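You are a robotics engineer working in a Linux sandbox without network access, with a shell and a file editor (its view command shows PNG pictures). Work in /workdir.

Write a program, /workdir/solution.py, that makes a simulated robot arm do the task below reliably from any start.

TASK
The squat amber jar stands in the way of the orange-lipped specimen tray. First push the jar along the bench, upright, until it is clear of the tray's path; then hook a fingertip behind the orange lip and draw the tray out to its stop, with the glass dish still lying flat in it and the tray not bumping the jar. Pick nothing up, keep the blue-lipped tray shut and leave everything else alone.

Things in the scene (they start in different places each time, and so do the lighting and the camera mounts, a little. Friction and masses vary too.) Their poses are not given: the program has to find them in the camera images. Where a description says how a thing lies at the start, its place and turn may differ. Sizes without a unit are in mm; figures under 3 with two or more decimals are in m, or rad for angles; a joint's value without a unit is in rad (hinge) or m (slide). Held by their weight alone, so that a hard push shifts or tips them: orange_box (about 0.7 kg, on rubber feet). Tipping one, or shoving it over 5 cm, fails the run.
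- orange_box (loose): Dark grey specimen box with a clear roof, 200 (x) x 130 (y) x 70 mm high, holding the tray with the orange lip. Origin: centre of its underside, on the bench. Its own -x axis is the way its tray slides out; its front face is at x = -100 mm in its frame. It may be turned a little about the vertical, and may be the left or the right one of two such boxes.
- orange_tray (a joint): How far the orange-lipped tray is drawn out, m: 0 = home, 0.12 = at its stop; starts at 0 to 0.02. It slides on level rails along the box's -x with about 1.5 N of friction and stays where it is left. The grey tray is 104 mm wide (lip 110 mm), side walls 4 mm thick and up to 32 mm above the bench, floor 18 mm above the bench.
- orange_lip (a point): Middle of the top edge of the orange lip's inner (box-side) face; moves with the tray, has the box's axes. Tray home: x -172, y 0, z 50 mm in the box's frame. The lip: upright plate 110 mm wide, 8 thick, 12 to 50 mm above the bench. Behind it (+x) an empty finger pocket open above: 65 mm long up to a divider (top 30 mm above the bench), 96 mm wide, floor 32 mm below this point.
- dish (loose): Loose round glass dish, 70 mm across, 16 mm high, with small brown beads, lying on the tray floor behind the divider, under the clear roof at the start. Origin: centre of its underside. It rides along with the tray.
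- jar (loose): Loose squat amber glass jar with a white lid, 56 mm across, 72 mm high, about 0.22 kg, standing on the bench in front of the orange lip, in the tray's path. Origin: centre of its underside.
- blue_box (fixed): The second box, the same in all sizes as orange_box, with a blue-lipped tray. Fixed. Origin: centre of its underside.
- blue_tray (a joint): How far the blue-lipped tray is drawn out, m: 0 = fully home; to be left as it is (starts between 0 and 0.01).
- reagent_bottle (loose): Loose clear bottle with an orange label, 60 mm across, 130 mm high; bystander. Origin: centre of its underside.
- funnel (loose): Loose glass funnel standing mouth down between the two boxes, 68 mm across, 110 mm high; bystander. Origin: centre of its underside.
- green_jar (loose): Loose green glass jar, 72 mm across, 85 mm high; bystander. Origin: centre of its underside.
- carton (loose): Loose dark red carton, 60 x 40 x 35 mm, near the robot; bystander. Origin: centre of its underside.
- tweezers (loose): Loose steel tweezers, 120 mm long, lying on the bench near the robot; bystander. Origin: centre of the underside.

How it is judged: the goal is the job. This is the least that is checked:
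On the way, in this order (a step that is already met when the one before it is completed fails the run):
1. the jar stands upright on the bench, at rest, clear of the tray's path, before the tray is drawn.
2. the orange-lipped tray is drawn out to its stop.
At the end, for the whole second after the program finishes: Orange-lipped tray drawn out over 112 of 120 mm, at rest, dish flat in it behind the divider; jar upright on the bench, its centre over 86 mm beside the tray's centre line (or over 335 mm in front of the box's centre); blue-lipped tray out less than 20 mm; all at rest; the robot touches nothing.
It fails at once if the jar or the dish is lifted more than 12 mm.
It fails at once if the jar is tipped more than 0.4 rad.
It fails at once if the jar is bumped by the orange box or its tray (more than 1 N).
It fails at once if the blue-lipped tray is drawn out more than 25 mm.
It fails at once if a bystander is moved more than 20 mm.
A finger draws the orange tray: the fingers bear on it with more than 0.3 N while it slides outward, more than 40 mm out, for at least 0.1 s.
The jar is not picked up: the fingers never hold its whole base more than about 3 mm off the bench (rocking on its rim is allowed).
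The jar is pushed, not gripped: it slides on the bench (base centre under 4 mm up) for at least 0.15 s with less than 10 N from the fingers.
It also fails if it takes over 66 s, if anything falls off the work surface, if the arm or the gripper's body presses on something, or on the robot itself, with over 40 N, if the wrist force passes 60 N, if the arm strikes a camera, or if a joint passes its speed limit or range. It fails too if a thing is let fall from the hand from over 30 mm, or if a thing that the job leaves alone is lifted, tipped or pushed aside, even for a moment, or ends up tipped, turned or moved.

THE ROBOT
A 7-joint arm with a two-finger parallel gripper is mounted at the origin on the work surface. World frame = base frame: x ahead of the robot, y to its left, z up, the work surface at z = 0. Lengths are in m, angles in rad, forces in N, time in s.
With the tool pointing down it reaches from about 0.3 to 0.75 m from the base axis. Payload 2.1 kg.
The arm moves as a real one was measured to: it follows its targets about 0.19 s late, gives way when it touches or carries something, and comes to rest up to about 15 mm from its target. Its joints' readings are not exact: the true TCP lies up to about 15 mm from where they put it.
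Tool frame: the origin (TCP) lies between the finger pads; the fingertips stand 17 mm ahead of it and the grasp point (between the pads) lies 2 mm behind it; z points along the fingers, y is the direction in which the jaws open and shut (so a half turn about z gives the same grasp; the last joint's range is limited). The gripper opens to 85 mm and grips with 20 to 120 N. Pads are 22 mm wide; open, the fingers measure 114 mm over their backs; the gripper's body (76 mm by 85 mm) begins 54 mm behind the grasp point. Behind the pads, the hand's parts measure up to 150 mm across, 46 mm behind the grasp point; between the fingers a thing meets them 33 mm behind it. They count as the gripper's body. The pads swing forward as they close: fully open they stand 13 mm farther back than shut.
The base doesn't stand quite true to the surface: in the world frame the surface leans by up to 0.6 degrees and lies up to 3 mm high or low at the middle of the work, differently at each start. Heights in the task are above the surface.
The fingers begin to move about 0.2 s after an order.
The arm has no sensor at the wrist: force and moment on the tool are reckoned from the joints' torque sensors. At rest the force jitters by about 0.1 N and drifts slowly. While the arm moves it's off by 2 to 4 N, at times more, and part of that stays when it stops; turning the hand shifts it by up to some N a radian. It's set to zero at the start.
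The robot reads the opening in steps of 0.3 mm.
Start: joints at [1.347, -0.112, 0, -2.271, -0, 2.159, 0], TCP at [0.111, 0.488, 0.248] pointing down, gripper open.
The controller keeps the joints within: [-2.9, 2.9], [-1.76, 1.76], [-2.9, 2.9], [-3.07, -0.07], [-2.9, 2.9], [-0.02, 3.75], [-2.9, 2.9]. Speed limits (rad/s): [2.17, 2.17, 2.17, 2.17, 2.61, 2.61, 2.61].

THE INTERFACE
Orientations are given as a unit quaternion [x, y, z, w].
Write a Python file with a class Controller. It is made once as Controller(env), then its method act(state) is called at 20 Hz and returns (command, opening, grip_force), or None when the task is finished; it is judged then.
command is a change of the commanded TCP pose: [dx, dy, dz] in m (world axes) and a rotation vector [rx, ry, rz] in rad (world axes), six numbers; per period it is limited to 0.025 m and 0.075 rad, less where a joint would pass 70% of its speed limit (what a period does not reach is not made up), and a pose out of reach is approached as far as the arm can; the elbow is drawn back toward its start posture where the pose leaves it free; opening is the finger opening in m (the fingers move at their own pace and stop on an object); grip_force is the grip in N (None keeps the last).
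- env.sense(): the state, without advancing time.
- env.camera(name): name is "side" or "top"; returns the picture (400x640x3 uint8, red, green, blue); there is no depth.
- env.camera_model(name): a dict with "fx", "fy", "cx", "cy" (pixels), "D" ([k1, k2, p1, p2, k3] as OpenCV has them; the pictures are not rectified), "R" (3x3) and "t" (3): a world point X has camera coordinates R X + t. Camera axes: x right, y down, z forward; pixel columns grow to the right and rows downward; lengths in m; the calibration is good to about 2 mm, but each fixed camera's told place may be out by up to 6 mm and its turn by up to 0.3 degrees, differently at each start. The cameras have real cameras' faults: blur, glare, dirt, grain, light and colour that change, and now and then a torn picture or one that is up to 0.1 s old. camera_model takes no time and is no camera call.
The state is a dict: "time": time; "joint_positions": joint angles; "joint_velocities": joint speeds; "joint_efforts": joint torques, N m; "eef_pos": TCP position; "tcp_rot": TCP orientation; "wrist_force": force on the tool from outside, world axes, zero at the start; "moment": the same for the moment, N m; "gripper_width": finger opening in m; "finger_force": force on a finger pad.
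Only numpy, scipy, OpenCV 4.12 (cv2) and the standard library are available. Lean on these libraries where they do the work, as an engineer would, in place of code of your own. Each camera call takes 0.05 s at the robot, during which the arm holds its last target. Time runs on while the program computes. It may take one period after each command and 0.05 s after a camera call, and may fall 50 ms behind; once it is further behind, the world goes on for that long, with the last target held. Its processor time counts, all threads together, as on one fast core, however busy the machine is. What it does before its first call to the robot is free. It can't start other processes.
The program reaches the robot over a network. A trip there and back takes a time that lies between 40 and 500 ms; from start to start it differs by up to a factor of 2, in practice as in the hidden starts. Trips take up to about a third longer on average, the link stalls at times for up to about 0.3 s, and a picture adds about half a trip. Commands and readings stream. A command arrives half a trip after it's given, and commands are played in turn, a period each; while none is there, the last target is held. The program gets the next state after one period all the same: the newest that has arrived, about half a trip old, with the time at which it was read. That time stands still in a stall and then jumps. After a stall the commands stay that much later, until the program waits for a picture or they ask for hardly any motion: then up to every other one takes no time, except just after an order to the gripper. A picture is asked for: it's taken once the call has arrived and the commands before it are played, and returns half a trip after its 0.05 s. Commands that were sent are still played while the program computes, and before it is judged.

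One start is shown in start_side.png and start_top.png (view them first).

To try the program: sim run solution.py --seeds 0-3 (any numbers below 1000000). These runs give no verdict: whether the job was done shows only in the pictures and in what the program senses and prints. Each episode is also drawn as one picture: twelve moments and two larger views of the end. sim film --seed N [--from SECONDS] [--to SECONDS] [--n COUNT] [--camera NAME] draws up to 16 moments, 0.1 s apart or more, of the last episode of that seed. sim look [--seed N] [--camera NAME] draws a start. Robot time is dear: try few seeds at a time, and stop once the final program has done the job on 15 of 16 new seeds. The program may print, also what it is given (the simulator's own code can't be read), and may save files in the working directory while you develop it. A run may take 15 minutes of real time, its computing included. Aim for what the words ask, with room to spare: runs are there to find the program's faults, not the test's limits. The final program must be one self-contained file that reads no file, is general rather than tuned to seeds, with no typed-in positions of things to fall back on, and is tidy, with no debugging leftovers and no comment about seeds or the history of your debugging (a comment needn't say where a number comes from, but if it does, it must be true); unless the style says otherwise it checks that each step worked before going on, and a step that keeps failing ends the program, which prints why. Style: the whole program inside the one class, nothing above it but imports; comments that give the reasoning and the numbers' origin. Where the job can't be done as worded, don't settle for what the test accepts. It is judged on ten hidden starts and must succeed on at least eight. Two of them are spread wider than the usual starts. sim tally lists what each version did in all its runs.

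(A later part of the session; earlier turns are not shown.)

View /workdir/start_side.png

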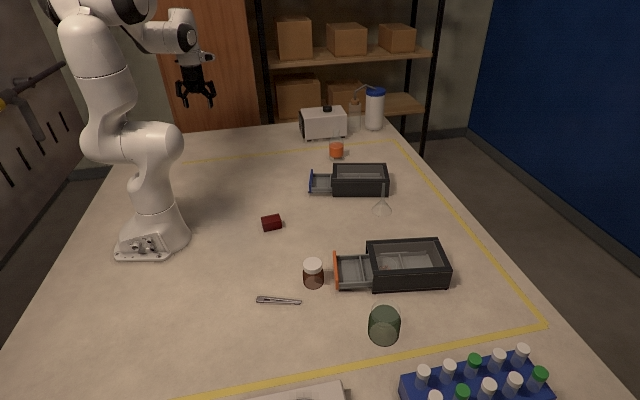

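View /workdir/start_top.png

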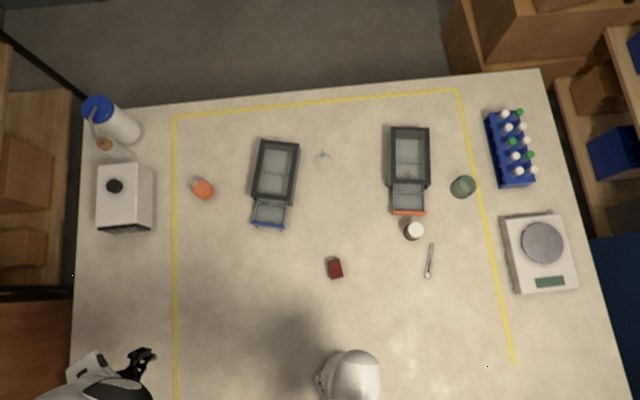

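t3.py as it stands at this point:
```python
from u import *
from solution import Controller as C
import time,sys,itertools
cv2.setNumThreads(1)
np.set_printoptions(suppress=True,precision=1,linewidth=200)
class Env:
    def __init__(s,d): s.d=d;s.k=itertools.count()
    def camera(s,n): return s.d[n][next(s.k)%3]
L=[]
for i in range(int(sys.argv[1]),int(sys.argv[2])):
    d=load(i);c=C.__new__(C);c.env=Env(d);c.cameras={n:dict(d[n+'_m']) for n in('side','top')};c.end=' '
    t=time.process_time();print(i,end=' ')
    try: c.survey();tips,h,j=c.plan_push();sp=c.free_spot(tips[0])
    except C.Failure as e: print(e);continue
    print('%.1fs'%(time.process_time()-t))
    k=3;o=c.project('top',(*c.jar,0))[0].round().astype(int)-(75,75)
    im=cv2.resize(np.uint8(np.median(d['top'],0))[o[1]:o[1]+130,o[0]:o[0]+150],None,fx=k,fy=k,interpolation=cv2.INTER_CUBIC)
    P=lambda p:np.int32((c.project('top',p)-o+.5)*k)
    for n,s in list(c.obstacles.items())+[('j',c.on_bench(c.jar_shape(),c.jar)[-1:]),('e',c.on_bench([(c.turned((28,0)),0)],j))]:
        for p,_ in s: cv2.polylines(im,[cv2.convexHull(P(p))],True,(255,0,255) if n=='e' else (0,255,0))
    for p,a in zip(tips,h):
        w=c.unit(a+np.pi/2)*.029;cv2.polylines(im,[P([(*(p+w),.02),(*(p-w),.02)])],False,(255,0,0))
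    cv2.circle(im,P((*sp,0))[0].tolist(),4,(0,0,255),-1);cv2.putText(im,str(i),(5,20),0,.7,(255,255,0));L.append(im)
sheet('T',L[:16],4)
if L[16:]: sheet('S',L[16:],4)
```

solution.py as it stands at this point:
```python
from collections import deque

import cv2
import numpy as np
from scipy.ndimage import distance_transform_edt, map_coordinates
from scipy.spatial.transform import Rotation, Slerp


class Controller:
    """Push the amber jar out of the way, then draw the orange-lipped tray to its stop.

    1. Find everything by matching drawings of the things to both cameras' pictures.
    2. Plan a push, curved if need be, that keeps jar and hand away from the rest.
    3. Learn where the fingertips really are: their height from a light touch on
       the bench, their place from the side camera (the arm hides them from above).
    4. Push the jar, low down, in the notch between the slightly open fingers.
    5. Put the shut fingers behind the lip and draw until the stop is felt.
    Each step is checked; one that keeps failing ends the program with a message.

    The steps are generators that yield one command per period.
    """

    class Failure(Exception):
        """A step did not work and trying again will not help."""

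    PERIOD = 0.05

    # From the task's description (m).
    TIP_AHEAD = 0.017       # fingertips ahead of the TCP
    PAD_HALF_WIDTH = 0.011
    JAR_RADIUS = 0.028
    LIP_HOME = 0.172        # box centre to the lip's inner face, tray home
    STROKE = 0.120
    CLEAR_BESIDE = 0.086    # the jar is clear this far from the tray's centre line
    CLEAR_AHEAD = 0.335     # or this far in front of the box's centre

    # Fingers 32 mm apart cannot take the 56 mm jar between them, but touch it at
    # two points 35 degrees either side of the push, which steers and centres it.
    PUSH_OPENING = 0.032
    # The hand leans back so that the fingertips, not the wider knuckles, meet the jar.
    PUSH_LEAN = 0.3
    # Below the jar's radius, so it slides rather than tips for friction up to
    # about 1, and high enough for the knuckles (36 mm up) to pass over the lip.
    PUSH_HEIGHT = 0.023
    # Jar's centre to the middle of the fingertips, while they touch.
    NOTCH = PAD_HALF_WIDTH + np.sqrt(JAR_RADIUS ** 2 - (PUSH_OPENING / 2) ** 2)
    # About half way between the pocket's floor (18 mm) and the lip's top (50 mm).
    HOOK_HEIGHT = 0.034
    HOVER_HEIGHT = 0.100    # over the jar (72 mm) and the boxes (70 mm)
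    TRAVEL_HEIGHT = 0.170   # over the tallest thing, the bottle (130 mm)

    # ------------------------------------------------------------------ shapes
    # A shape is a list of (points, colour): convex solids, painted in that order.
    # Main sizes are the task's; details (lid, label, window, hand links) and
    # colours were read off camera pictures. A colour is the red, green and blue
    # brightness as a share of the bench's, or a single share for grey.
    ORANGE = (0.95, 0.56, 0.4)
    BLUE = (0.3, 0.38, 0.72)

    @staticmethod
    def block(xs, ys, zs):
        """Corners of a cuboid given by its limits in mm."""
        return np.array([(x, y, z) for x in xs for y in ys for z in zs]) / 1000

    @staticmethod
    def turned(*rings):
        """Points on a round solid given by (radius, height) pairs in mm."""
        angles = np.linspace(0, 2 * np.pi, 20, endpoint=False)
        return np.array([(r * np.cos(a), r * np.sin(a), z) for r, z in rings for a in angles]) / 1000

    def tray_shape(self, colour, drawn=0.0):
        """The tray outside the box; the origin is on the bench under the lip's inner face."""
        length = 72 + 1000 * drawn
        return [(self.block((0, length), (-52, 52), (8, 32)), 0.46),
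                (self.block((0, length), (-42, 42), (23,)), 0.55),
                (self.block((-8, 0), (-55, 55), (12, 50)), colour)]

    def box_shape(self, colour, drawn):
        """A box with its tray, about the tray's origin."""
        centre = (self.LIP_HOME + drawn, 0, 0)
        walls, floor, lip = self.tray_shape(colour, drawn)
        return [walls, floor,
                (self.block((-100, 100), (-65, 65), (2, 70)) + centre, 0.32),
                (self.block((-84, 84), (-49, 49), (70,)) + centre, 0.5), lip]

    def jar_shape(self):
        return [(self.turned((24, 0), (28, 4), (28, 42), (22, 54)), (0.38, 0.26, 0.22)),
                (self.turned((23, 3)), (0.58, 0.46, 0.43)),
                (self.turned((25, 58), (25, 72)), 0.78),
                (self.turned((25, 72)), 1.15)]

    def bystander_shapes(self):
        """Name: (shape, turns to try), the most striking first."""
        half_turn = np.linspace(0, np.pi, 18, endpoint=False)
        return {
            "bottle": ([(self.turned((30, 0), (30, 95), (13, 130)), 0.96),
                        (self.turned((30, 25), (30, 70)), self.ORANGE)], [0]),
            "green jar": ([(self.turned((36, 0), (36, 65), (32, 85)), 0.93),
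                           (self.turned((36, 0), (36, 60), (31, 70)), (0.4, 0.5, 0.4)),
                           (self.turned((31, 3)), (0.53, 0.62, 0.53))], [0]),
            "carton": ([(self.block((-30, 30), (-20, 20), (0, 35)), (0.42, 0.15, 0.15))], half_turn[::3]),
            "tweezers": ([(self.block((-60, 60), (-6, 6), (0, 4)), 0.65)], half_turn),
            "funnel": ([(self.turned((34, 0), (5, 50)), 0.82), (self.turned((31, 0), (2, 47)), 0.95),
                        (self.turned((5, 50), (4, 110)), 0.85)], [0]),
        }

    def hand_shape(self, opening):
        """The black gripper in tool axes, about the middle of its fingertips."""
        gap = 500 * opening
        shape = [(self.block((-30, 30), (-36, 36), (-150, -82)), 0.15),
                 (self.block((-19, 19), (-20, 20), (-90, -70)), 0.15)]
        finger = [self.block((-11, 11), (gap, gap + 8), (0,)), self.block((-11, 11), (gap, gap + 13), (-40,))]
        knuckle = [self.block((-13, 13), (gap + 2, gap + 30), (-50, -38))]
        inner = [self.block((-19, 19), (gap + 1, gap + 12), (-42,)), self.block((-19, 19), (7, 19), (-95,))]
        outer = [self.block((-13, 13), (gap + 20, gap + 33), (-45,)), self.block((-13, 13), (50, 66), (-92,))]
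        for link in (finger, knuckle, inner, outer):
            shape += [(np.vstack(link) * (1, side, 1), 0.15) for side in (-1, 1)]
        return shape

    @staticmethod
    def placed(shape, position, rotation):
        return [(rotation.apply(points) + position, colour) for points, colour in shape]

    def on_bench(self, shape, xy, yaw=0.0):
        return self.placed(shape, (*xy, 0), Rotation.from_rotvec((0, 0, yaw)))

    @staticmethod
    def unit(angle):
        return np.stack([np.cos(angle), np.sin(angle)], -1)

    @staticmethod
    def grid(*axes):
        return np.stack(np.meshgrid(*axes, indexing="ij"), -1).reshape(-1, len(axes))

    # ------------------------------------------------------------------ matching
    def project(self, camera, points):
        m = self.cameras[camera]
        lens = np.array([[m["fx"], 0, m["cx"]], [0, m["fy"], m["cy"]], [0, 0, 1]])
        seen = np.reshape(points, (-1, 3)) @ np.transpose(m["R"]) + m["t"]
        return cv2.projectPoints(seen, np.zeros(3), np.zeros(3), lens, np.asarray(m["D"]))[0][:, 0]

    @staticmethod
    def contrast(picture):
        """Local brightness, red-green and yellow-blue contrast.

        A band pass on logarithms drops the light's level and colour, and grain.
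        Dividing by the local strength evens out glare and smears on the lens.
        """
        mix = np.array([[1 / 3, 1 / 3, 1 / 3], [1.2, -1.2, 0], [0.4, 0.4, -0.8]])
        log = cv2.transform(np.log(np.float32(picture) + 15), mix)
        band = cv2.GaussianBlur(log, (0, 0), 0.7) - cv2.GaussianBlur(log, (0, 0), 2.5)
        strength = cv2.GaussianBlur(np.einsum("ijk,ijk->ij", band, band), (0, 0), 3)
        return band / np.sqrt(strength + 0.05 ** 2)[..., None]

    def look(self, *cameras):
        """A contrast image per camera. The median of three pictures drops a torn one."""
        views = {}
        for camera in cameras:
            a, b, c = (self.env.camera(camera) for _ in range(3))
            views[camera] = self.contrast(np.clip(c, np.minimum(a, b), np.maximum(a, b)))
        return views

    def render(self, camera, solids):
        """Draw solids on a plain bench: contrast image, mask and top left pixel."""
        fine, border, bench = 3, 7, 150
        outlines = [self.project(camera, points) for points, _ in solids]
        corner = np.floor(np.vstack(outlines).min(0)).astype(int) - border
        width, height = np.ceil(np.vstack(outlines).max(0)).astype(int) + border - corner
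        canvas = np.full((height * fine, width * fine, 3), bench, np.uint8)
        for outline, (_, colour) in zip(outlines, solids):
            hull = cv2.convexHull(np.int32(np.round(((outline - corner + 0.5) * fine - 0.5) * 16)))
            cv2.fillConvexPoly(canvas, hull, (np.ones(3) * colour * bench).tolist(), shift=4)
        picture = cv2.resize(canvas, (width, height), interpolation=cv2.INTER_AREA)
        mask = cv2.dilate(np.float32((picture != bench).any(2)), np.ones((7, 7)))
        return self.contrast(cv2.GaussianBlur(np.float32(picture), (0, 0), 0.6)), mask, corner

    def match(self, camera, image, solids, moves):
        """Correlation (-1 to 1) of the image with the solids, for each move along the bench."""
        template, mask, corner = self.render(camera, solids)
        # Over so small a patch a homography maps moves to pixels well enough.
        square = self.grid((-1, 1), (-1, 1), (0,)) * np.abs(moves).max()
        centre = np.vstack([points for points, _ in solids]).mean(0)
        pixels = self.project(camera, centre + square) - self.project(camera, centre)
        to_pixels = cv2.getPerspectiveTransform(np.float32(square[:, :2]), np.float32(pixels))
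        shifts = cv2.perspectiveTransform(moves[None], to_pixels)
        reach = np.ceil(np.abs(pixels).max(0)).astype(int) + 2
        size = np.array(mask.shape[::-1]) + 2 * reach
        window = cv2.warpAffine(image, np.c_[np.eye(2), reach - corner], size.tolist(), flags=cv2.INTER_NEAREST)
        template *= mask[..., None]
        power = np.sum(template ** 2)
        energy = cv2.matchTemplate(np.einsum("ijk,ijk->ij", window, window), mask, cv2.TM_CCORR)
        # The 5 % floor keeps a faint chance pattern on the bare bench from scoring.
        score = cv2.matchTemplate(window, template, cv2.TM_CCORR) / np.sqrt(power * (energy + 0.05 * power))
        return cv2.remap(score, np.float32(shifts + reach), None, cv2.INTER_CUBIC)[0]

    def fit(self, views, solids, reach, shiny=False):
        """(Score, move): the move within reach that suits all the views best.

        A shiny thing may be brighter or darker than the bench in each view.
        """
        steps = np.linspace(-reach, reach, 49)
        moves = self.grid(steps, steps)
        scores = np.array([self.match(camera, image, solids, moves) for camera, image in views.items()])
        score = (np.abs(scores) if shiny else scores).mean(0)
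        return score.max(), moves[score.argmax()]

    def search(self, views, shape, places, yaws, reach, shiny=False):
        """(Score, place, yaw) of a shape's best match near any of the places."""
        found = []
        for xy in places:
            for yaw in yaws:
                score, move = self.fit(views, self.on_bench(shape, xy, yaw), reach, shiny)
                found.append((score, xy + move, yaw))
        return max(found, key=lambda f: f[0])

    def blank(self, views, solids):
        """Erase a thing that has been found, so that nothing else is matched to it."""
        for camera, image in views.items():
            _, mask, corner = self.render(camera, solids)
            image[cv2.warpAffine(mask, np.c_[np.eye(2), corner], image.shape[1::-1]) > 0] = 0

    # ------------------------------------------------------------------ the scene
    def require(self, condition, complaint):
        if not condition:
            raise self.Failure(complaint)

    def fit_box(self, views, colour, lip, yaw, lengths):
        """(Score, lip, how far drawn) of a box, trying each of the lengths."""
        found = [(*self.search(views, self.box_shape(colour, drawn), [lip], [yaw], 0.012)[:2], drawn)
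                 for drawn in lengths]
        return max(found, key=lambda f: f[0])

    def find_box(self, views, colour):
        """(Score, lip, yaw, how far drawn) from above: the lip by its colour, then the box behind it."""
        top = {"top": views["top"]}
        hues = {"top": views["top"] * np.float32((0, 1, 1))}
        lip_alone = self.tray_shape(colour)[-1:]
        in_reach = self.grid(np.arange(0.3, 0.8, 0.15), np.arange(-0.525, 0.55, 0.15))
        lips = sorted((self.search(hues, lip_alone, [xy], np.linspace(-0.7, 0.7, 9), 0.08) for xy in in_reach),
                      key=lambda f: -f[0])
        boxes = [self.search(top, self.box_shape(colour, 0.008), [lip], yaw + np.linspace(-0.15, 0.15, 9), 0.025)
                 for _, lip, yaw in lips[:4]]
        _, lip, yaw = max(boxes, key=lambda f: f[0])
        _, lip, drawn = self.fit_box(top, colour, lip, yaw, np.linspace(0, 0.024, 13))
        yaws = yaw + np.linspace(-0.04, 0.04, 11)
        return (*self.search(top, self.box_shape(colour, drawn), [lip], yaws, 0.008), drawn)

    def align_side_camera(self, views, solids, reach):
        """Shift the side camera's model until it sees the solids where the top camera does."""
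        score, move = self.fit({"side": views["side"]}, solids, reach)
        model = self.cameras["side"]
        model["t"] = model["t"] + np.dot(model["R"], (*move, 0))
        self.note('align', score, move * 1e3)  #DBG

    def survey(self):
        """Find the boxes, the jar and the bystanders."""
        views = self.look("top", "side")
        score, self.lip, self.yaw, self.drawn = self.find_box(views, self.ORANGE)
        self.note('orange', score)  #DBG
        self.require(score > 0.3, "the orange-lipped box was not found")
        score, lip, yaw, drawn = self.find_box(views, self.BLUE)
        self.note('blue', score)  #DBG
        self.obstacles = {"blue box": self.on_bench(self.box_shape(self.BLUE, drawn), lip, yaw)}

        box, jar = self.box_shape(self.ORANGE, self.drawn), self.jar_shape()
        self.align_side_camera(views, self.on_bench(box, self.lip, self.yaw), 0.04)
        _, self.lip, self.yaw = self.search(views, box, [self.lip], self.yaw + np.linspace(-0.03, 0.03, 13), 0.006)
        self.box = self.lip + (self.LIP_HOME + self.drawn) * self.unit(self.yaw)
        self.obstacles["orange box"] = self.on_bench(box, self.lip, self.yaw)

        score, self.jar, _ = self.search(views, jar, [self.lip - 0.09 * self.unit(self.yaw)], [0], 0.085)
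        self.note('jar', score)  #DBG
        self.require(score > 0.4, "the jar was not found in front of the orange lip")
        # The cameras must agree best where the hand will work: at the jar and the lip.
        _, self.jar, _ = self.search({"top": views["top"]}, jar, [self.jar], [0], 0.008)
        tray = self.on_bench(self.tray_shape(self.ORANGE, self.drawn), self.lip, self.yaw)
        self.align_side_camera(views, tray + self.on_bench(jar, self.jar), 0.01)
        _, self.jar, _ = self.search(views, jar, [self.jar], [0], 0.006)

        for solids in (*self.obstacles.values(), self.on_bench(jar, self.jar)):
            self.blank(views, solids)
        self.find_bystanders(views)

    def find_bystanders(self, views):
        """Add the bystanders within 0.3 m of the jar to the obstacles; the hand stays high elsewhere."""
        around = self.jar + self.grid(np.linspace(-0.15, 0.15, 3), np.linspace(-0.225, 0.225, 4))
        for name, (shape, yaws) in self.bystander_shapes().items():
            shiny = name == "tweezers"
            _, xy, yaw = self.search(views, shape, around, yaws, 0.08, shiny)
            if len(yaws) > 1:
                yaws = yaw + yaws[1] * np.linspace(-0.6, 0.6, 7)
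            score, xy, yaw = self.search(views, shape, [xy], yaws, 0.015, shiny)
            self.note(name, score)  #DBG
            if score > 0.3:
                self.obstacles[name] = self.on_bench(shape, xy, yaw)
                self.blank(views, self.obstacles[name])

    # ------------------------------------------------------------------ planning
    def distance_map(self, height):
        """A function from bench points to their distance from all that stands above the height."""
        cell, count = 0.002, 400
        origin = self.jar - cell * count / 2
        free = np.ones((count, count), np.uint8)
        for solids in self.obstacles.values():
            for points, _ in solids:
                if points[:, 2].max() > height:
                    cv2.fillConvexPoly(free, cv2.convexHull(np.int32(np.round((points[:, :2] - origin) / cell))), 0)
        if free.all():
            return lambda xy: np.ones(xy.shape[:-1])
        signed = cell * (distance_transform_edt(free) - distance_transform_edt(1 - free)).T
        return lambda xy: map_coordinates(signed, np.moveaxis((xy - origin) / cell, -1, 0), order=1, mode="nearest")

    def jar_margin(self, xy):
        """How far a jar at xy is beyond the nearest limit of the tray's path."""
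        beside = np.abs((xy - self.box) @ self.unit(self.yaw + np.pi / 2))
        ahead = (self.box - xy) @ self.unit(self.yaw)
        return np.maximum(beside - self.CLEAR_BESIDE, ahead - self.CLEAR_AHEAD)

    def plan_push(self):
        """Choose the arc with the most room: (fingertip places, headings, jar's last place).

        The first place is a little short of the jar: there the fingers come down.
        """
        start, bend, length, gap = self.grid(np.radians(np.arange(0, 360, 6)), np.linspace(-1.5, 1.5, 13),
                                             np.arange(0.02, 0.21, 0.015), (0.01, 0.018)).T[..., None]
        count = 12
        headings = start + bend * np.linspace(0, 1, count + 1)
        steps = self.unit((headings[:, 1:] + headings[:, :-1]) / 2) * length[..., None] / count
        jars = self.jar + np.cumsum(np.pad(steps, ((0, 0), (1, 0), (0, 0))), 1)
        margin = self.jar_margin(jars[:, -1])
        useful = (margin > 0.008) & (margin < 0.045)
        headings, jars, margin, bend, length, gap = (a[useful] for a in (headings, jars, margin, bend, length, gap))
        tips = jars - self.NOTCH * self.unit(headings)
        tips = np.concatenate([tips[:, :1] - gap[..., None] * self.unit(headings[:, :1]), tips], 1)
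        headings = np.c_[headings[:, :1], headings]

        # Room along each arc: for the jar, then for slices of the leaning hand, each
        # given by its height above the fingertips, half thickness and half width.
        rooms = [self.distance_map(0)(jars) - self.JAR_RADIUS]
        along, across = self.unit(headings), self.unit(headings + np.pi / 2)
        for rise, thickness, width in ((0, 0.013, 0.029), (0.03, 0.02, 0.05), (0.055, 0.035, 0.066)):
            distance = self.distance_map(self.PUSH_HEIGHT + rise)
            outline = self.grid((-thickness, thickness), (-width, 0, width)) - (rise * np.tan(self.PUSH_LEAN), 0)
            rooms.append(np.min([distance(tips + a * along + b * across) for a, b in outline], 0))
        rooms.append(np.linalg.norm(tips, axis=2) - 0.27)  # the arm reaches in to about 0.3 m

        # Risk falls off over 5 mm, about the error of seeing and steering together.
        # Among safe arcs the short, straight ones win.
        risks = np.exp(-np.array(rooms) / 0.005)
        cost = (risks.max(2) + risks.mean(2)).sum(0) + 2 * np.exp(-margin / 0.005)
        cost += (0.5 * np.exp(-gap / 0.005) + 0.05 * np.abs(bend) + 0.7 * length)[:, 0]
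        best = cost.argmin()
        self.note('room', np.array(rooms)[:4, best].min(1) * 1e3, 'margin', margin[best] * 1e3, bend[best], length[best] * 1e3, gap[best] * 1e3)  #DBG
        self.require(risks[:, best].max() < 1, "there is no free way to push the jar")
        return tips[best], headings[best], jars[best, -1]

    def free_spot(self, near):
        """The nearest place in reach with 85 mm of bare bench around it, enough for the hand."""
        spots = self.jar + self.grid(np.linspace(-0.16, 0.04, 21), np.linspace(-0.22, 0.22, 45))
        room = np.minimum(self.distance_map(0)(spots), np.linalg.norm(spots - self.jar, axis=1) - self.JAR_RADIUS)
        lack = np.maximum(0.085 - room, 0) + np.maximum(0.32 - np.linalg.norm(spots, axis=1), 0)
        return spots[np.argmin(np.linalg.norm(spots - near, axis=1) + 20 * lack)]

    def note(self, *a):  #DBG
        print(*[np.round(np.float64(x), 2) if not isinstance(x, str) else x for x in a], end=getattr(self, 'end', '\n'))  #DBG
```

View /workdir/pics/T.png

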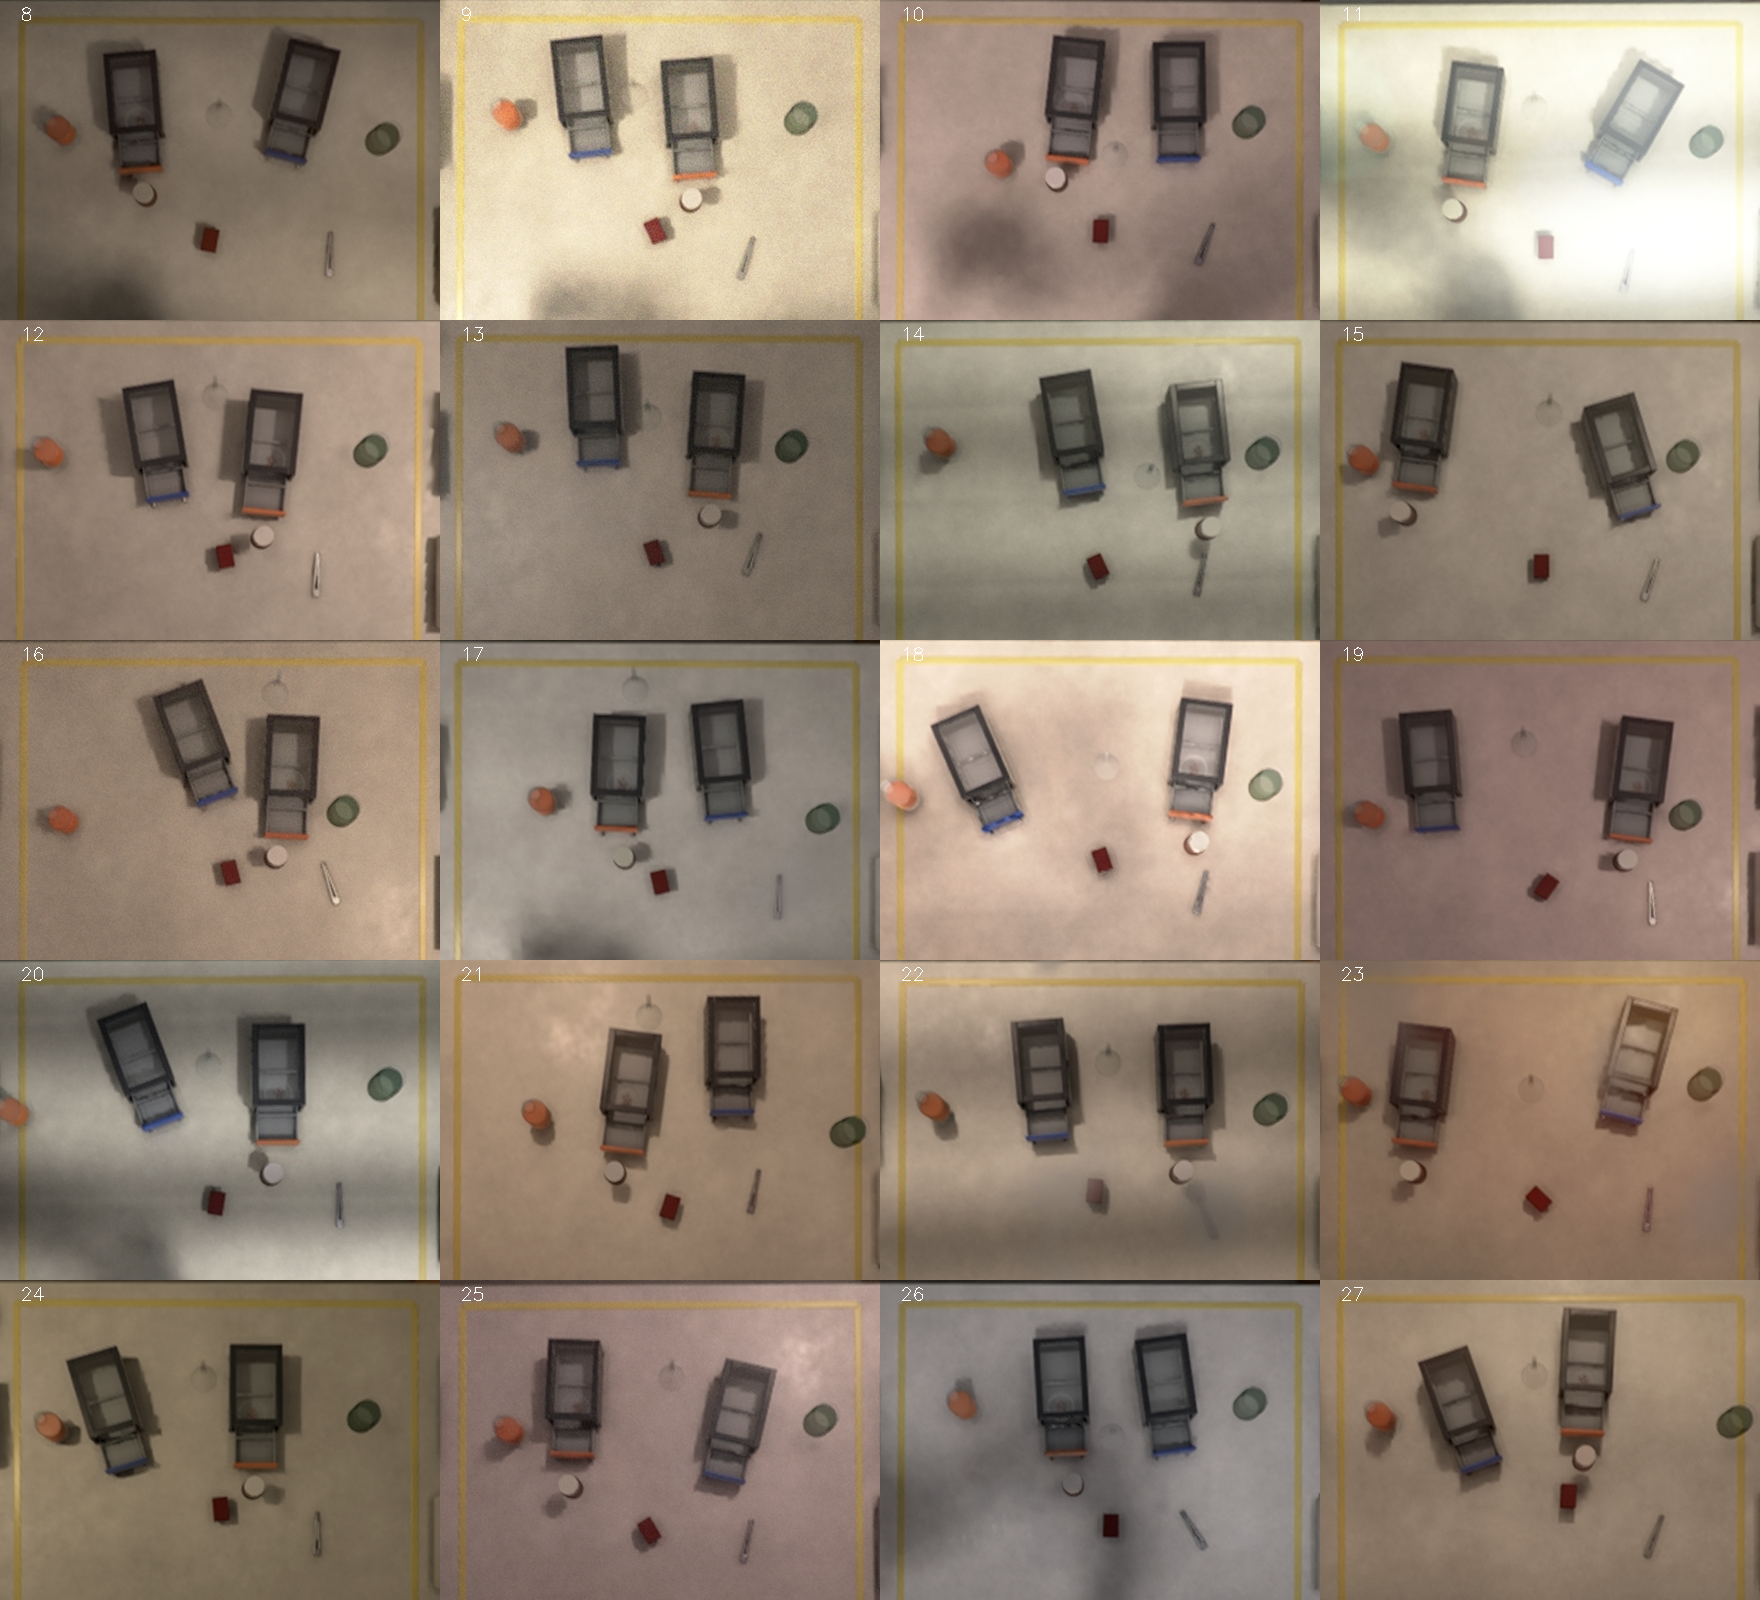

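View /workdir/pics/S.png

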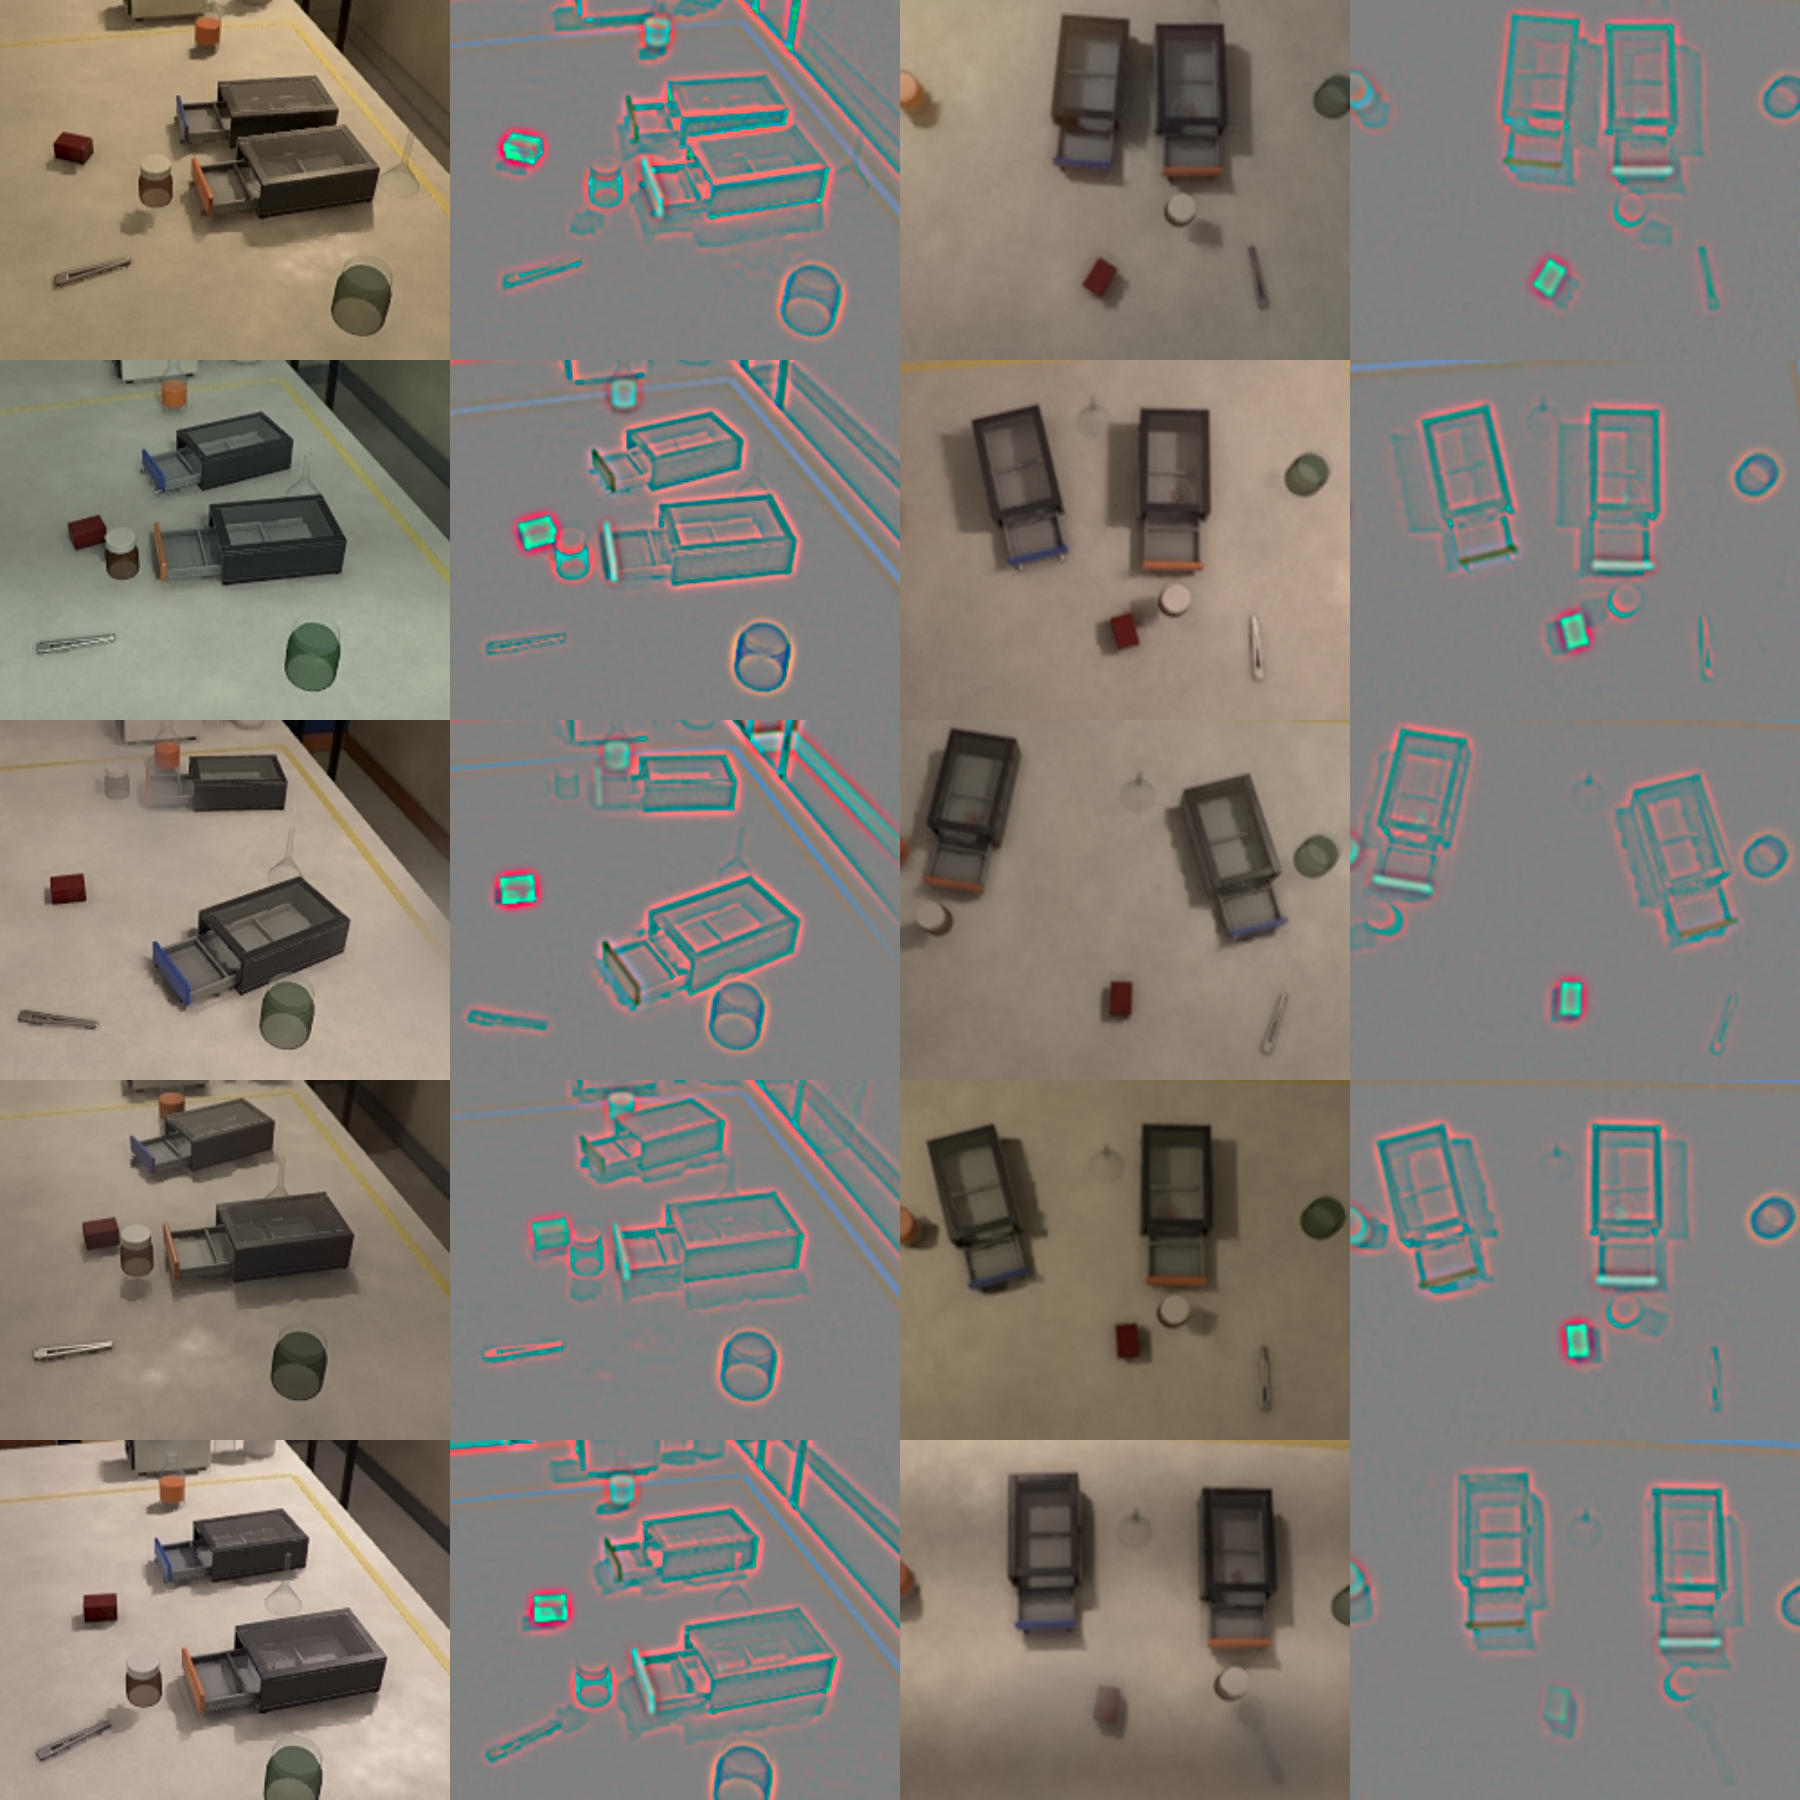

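```bash
cd /workdir; python3 - <<'E'
s=open('solution.py').read()
s=s.replace("""        _, lip, yaw = max(boxes, key=lambda f: f[0])
""","""        _, lip, yaw = boxes[np.argmax([hue[0] * outline[0] for hue, outline in zip(lips, boxes)])]
        self.note(*['%.2f/%.2f' % (a[0], b[0]) for a, b in zip(lips, boxes)])  #DBG
""")
s=s.replace("""        tips = jars - self.NOTCH * self.unit(headings)
        tips = np.concatenate([tips[:, :1] - gap[..., None] * self.unit(headings[:, :1]), tips], 1)
        headings = np.c_[headings[:, :1], headings]
""","""        headings, jars = (np.concatenate([a[:, :1], a], 1) for a in (headings, jars))
        tips = jars - self.NOTCH * self.unit(headings)
        tips[:, 0] -= gap * self.unit(headings[:, 0])
""")
open('solution.py','w').write(s)
E
export OMP_NUM_THREADS=1 OPENBLAS_NUM_THREADS=1; python3 t3.py 0 28
```

```text
0 0.73/0.52 0.45/0.56 0.44/0.18 0.29/0.21 orange 0.6 0.55/0.74 0.31/0.57 0.26/0.32 0.25/0.26 blue 0.74 align 0.75 [-8.3  0. ] jar 0.81 align 0.57 [-0.4  2.9] bottle 0.56 green jar 0.25 carton 0.86 tweezers 0.53 funnel 0.34 room [23.9 21.2 71.6 56.5] margin 38.59 0.0 140.0 18.0 2.8s
1 0.72/0.59 0.64/0.59 0.55/0.54 0.53/0.54 orange 0.68 0.53/0.66 0.41/0.58 0.31/0.54 0.29/0.61 blue 0.66 align 0.66 [  5. -20.] jar 0.74 align 0.51 [0.8 2.1] bottle 0.12 green jar 0.73 carton 0.26 tweezers 0.64 funnel 0.24 room [ 48.9  47.2 105.6 109.5] margin 40.73 0.0 125.0 18.0 3.2s
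2 0.74/0.73 0.43/0.59 0.42/0.59 0.42/0.58 orange 0.75 0.52/0.71 0.50/0.71 0.43/0.70 0.32/0.57 blue 0.72 align 0.64 [-5.  0.] jar 0.84 align 0.54 [1.2 2.5] bottle 0.6 green jar 0.29 carton 0.85 tweezers 0.55 funnel 0.22 room [ 34.   31.9 104.1 176.8] margin 33.32 0.0 110.0 18.0 3.0s
3 0.75/0.57 0.57/0.55 0.42/0.22 0.36/0.47 orange 0.6 0.45/0.52 0.35/0.51 0.32/0.48 0.27/0.51 blue 0.56 align 0.36 [ -5.  -11.7] jar 0.66 align 0.55 [3.3 5.8] bottle 0.24 green jar 0.67 carton 0.79 tweezers 0.75 funnel 0.26 room [ 38.  37.  96. 210.] margin 33.58 0.0 95.0 18.0 3.1s
4 0.72/0.66 0.68/0.66 0.44/0.59 0.43/0.57 orange 0.66 0.53/0.72 0.38/0.43 0.34/0.57 0.32/0.50 blue 0.73 align 0.7 [ 0.  -1.7] jar 0.81 align 0.6 [-1.7 -1.2] bottle 0.64 green jar 0.23 carton 0.83 tweezers 0.38 funnel 0.25 room [ 28.   26.1  90.6 104.7] margin 31.9 0.0 125.0 18.0 3.0s
5 0.70/0.55 0.67/0.56 0.40/0.42 0.40/0.42 orange 0.65 0.51/0.51 0.51/0.51 0.37/0.40 0.30/0.55 blue 0.54 align 0.67 [ 1.7 -5. ] jar 0.7 align 0.61 [-1.7  0.4] bottle 0.28 green jar 0.69 carton 0.77 tweezers 0.48 funnel 0.23 room [18.5 17.5 91.5 68.5] margin 29.74 0.0 95.0 18.0 3.4s
6 0.68/0.48 0.51/0.32 0.42/0.59 0.38/0.59 orange 0.55 0.49/0.56 0.36/0.50 0.28/0.19 0.28/0.46 blue 0.64 align 0.79 [5.  6.7] jar 0.85 align 0.64 [-0.8  1.7] bottle 0.49 green jar 0.2 carton 0.89 tweezers 0.5 funnel 0.36 room [40.  37.  96.  86.8] margin 39.26 0.0 110.0 18.0 3.2s
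7 0.67/0.63 0.44/0.52 0.43/0.48 0.40/0.25 orange 0.62 0.52/0.47 0.39/0.38 0.39/0.38 0.37/0.43 blue 0.5 align 0.6 [-3.3  3.3] jar 0.86 align 0.54 [ 0.  -1.2] bottle 0.26 green jar 0.73 carton 0.85 tweezers 0.78 funnel 0.27 room [ 34.5  33.5 102.  112.8] margin 29.41 0.0 110.0 18.0 3.6s
8 0.66/0.62 0.44/0.25 0.43/0.44 0.39/0.10 orange 0.63 0.45/0.60 0.40/0.60 0.31/0.49 0.30/0.48 blue 0.66 align 0.79 [ -3.3 -15. ] jar 0.83 align 0.67 [-0.8  2.1] bottle 0.66 green jar 0.24 carton 0.82 tweezers 0.36 funnel 0.62 room [ 30.9  29.1  93.7 108.1] margin 34.48 0.0 125.0 18.0 3.3s
9 0.71/0.68 0.69/0.68 0.45/0.30 0.45/0.30 orange 0.68 0.51/0.61 0.40/0.62 0.32/0.51 0.28/0.49 blue 0.65 align 0.72 [-11.7  -3.3] jar 0.81 align 0.61 [-0.8  1.2] bottle 0.27 green jar 0.77 carton 0.83 tweezers 0.62 funnel 0.31 room [ 28.1  23.1  88.  130. ] margin 38.97 0.0 140.0 18.0 3.3s
10 0.68/0.56 0.47/0.50 0.39/0.18 0.35/0.35 orange 0.6 0.55/0.62 0.36/0.43 0.30/0.58 0.25/0.11 blue 0.66 align 0.74 [-1.7 10. ] jar 0.8 align 0.58 [-1.2  2.9] bottle 0.7 green jar 0.24 carton 0.87 tweezers 0.46 funnel 0.41 room [21.4 20.4 36.6 15.6] margin 33.62 0.0 140.0 18.0 3.0s
11 0.74/0.64 0.54/0.45 0.42/0.58 0.42/0.58 orange 0.64 0.52/0.68 0.51/0.68 0.46/0.67 0.46/0.67 blue 0.71 align 0.78 [8.3 0. ] jar 0.85 align 0.69 [-2.5 -1.2] bottle 0.68 green jar 0.23 carton 0.88 tweezers 0.53 funnel 0.22 room [ 42.3  38.5 107.2 121.6] margin 39.83 0.0 110.0 18.0 3.2s
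12 0.66/0.60 0.49/0.49 0.43/0.66 0.43/0.61 orange 0.65 0.56/0.65 0.48/0.65 0.47/0.65 0.33/0.65 blue 0.75 align 0.65 [-5.   3.3] jar 0.79 align 0.6 [-2.5 -3.8] bottle 0.3 green jar 0.69 carton 0.31 tweezers 0.53 funnel 0.25 room [29.8  0.7  8.3  2.5] margin 32.38 -1.25 140.0 10.0 3.2s
13 0.67/0.60 0.66/0.59 0.58/0.57 0.56/0.56 orange 0.72 0.52/0.60 0.51/0.60 0.30/0.63 0.30/0.61 blue 0.65 align 0.69 [-8.3 -5. ] jar 0.76 align 0.51 [-0.4  2.1] bottle 0.33 green jar 0.77 carton 0.41 tweezers 0.51 funnel 0.25 room [-12.   -9.9  13.2  11.9] margin 37.01 0.25 140.0 18.0 there is no free way to push the jar
14 0.70/0.23 0.52/0.17 0.46/0.45 0.41/0.46 orange 0.58 0.52/0.57 0.41/0.55 0.35/0.36 0.31/0.24 blue 0.59 align 0.65 [ -1.7 -13.3] jar 0.2 the jar was not found in front of the orange lip
15 0.75/0.58 0.63/0.57 0.42/0.15 0.40/0.35 orange 0.64 0.47/0.40 0.32/0.57 0.32/0.56 0.31/0.21 blue 0.4 align 0.75 [ -1.7 -11.7] jar 0.79 align 0.53 [-0.8 -3.8] bottle 0.67 green jar 0.23 carton 0.34 tweezers 0.54 funnel 0.43 room [35.1 31.9 45.6 28.1] margin 31.18 0.0 95.0 18.0 2.9s
16 0.71/0.56 0.65/0.57 0.44/0.53 0.44/0.53 orange 0.63 0.53/0.58 0.53/0.58 0.30/0.51 0.30/0.50 blue 0.64 align 0.63 [3.3 5. ] jar 0.84 align 0.68 [-1.2 -2.5] bottle 0.31 green jar 0.69 carton 0.21 tweezers 0.51 funnel 0.17 room [ 3.2 11.2 17.7 11.5] margin 16.4 0.25 80.0 18.0 3.0s
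17 0.75/0.59 0.56/0.49 0.39/0.55 0.38/0.56 orange 0.69 0.48/0.56 0.47/0.56 0.44/0.57 0.37/0.58 blue 0.65 align 0.68 [ 3.3 -5. ] jar 0.77 align 0.51 [-1.2  0. ] bottle 0.62 green jar 0.28 carton 0.83 tweezers 0.41 funnel 0.24 room [ 14.   23.6  74.3 100.7] margin 27.27 0.0 140.0 18.0 2.8s
18 0.72/0.70 0.67/0.70 0.47/0.16 0.45/0.16 orange 0.74 0.50/0.69 0.34/0.58 0.33/0.59 0.32/0.25 blue 0.74 align 0.7 [1.7 6.7] jar 0.86 align 0.58 [-1.7 -1.7] bottle 0.26 green jar 0.76 carton 0.83 tweezers 0.71 funnel 0.17 room [32.3 34.2 94.7 94.2] margin 31.0 0.0 95.0 18.0 3.0s
19 0.71/0.44 0.38/0.19 0.37/0.27 0.36/0.47 orange 0.53 0.46/0.63 0.38/0.57 0.32/0.42 0.19/0.12 blue 0.62 align 0.6 [-1.7 -8.3] jar 0.85 align 0.63 [-2.1 -2.1] bottle 0.24 green jar 0.7 carton 0.83 tweezers 0.42 funnel 0.17 room [23.  21.2 64.2 38. ] margin 27.07 0.0 110.0 18.0 3.2s
20 0.78/0.59 0.76/0.59 0.47/0.58 0.47/0.58 orange 0.59 0.55/0.69 0.55/0.69 0.34/0.42 0.34/0.42 blue 0.71 align 0.7 [0.  1.7] jar 0.83 align 0.68 [-1.7 -4.2] bottle 0.31 green jar 0.65 carton 0.37 tweezers 0.65 funnel 0.21 room [16.9 22.8 29.4 18.7] margin 19.18 1.25 95.0 18.0 3.1s
21 0.70/0.44 0.45/0.18 0.44/0.56 0.37/0.50 orange 0.48 0.53/0.56 0.40/0.54 0.31/0.36 0.25/0.12 blue 0.61 align 0.66 [-11.7 -16.7] jar 0.71 align 0.48 [1.2 2.9] bottle 0.55 green jar 0.24 carton 0.76 tweezers 0.64 funnel 0.29 room [25.1 23.9 96.5 95.8] margin 38.01 0.0 110.0 18.0 3.1s
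22 0.73/0.59 0.41/0.24 0.41/0.27 0.40/0.23 orange 0.6 0.47/0.34 0.46/0.34 0.43/0.33 0.37/0.33 blue 0.35 align 0.49 [0.  1.7] jar 0.79 align 0.54 [-0.8  0.4] bottle 0.28 green jar 0.76 carton 0.75 tweezers 0.63 funnel 0.26 room [ 40.   39.  108.  118.1] margin 39.58 0.0 110.0 18.0 3.3s
23 0.67/0.59 0.58/0.58 0.43/0.13 0.42/0.26 orange 0.6 0.42/0.28 0.30/0.42 0.29/0.41 0.28/0.41 blue 0.53 align 0.79 [-11.7  -1.7] jar 0.84 align 0.66 [-1.2 -3.3] bottle 0.56 green jar 0.19 carton 0.77 tweezers 0.54 funnel 0.66 room [ 39.1  38.1 106.8  94.2] margin 28.5 0.0 110.0 18.0 2.9s
24 0.74/0.67 0.45/0.36 0.40/0.40 0.38/0.21 orange 0.72 0.49/0.51 0.33/0.62 0.26/0.11 0.26/0.21 blue 0.51 align 0.58 [  3.3 -18.3] jar 0.75 align 0.54 [-1.2  0. ] bottle 0.32 green jar 0.72 carton 0.4 tweezers 0.68 funnel 0.25 room [-10.  -15.9  11.2   3.9] margin 23.1 1.5 110.0 18.0 there is no free way to push the jar
25 0.71/0.51 0.70/0.51 0.43/0.32 0.43/0.32 orange 0.55 0.49/0.42 0.47/0.42 0.33/0.45 0.26/0.47 blue 0.43 align 0.76 [11.7  5. ] jar 0.81 align 0.67 [-3.3 -0.8] bottle 0.68 green jar 0.21 carton 0.83 tweezers 0.4 funnel 0.26 room [18.  37.4 75.8 48. ] margin 32.86 0.0 125.0 18.0 2.8s
26 0.69/0.68 0.69/0.69 0.44/0.23 0.41/0.61 orange 0.75 0.51/0.65 0.47/0.65 0.40/0.58 0.40/0.58 blue 0.71 align 0.77 [ 3.3 -5. ] jar 0.87 align 0.62 [ 0.8 -2.1] bottle 0.67 green jar 0.17 carton 0.89 tweezers 0.72 funnel 0.32 room [48.9 47.9 65.  47.5] margin 34.61 0.0 110.0 18.0 2.9s
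27 0.76/0.47 0.50/0.33 0.45/0.55 0.44/0.55 orange 0.55 0.53/0.62 0.53/0.62 0.32/0.45 0.27/0.29 blue 0.64 align 0.67 [-8.3  0. ] jar 0.84 align 0.52 [-1.2 -1.2] bottle 0.29 green jar 0.29 carton 0.85 tweezers 0.72 funnel 0.68 room [ 30.   26.4 104.3 141.8] margin 31.83 0.0 110.0 18.0 3.1s
```

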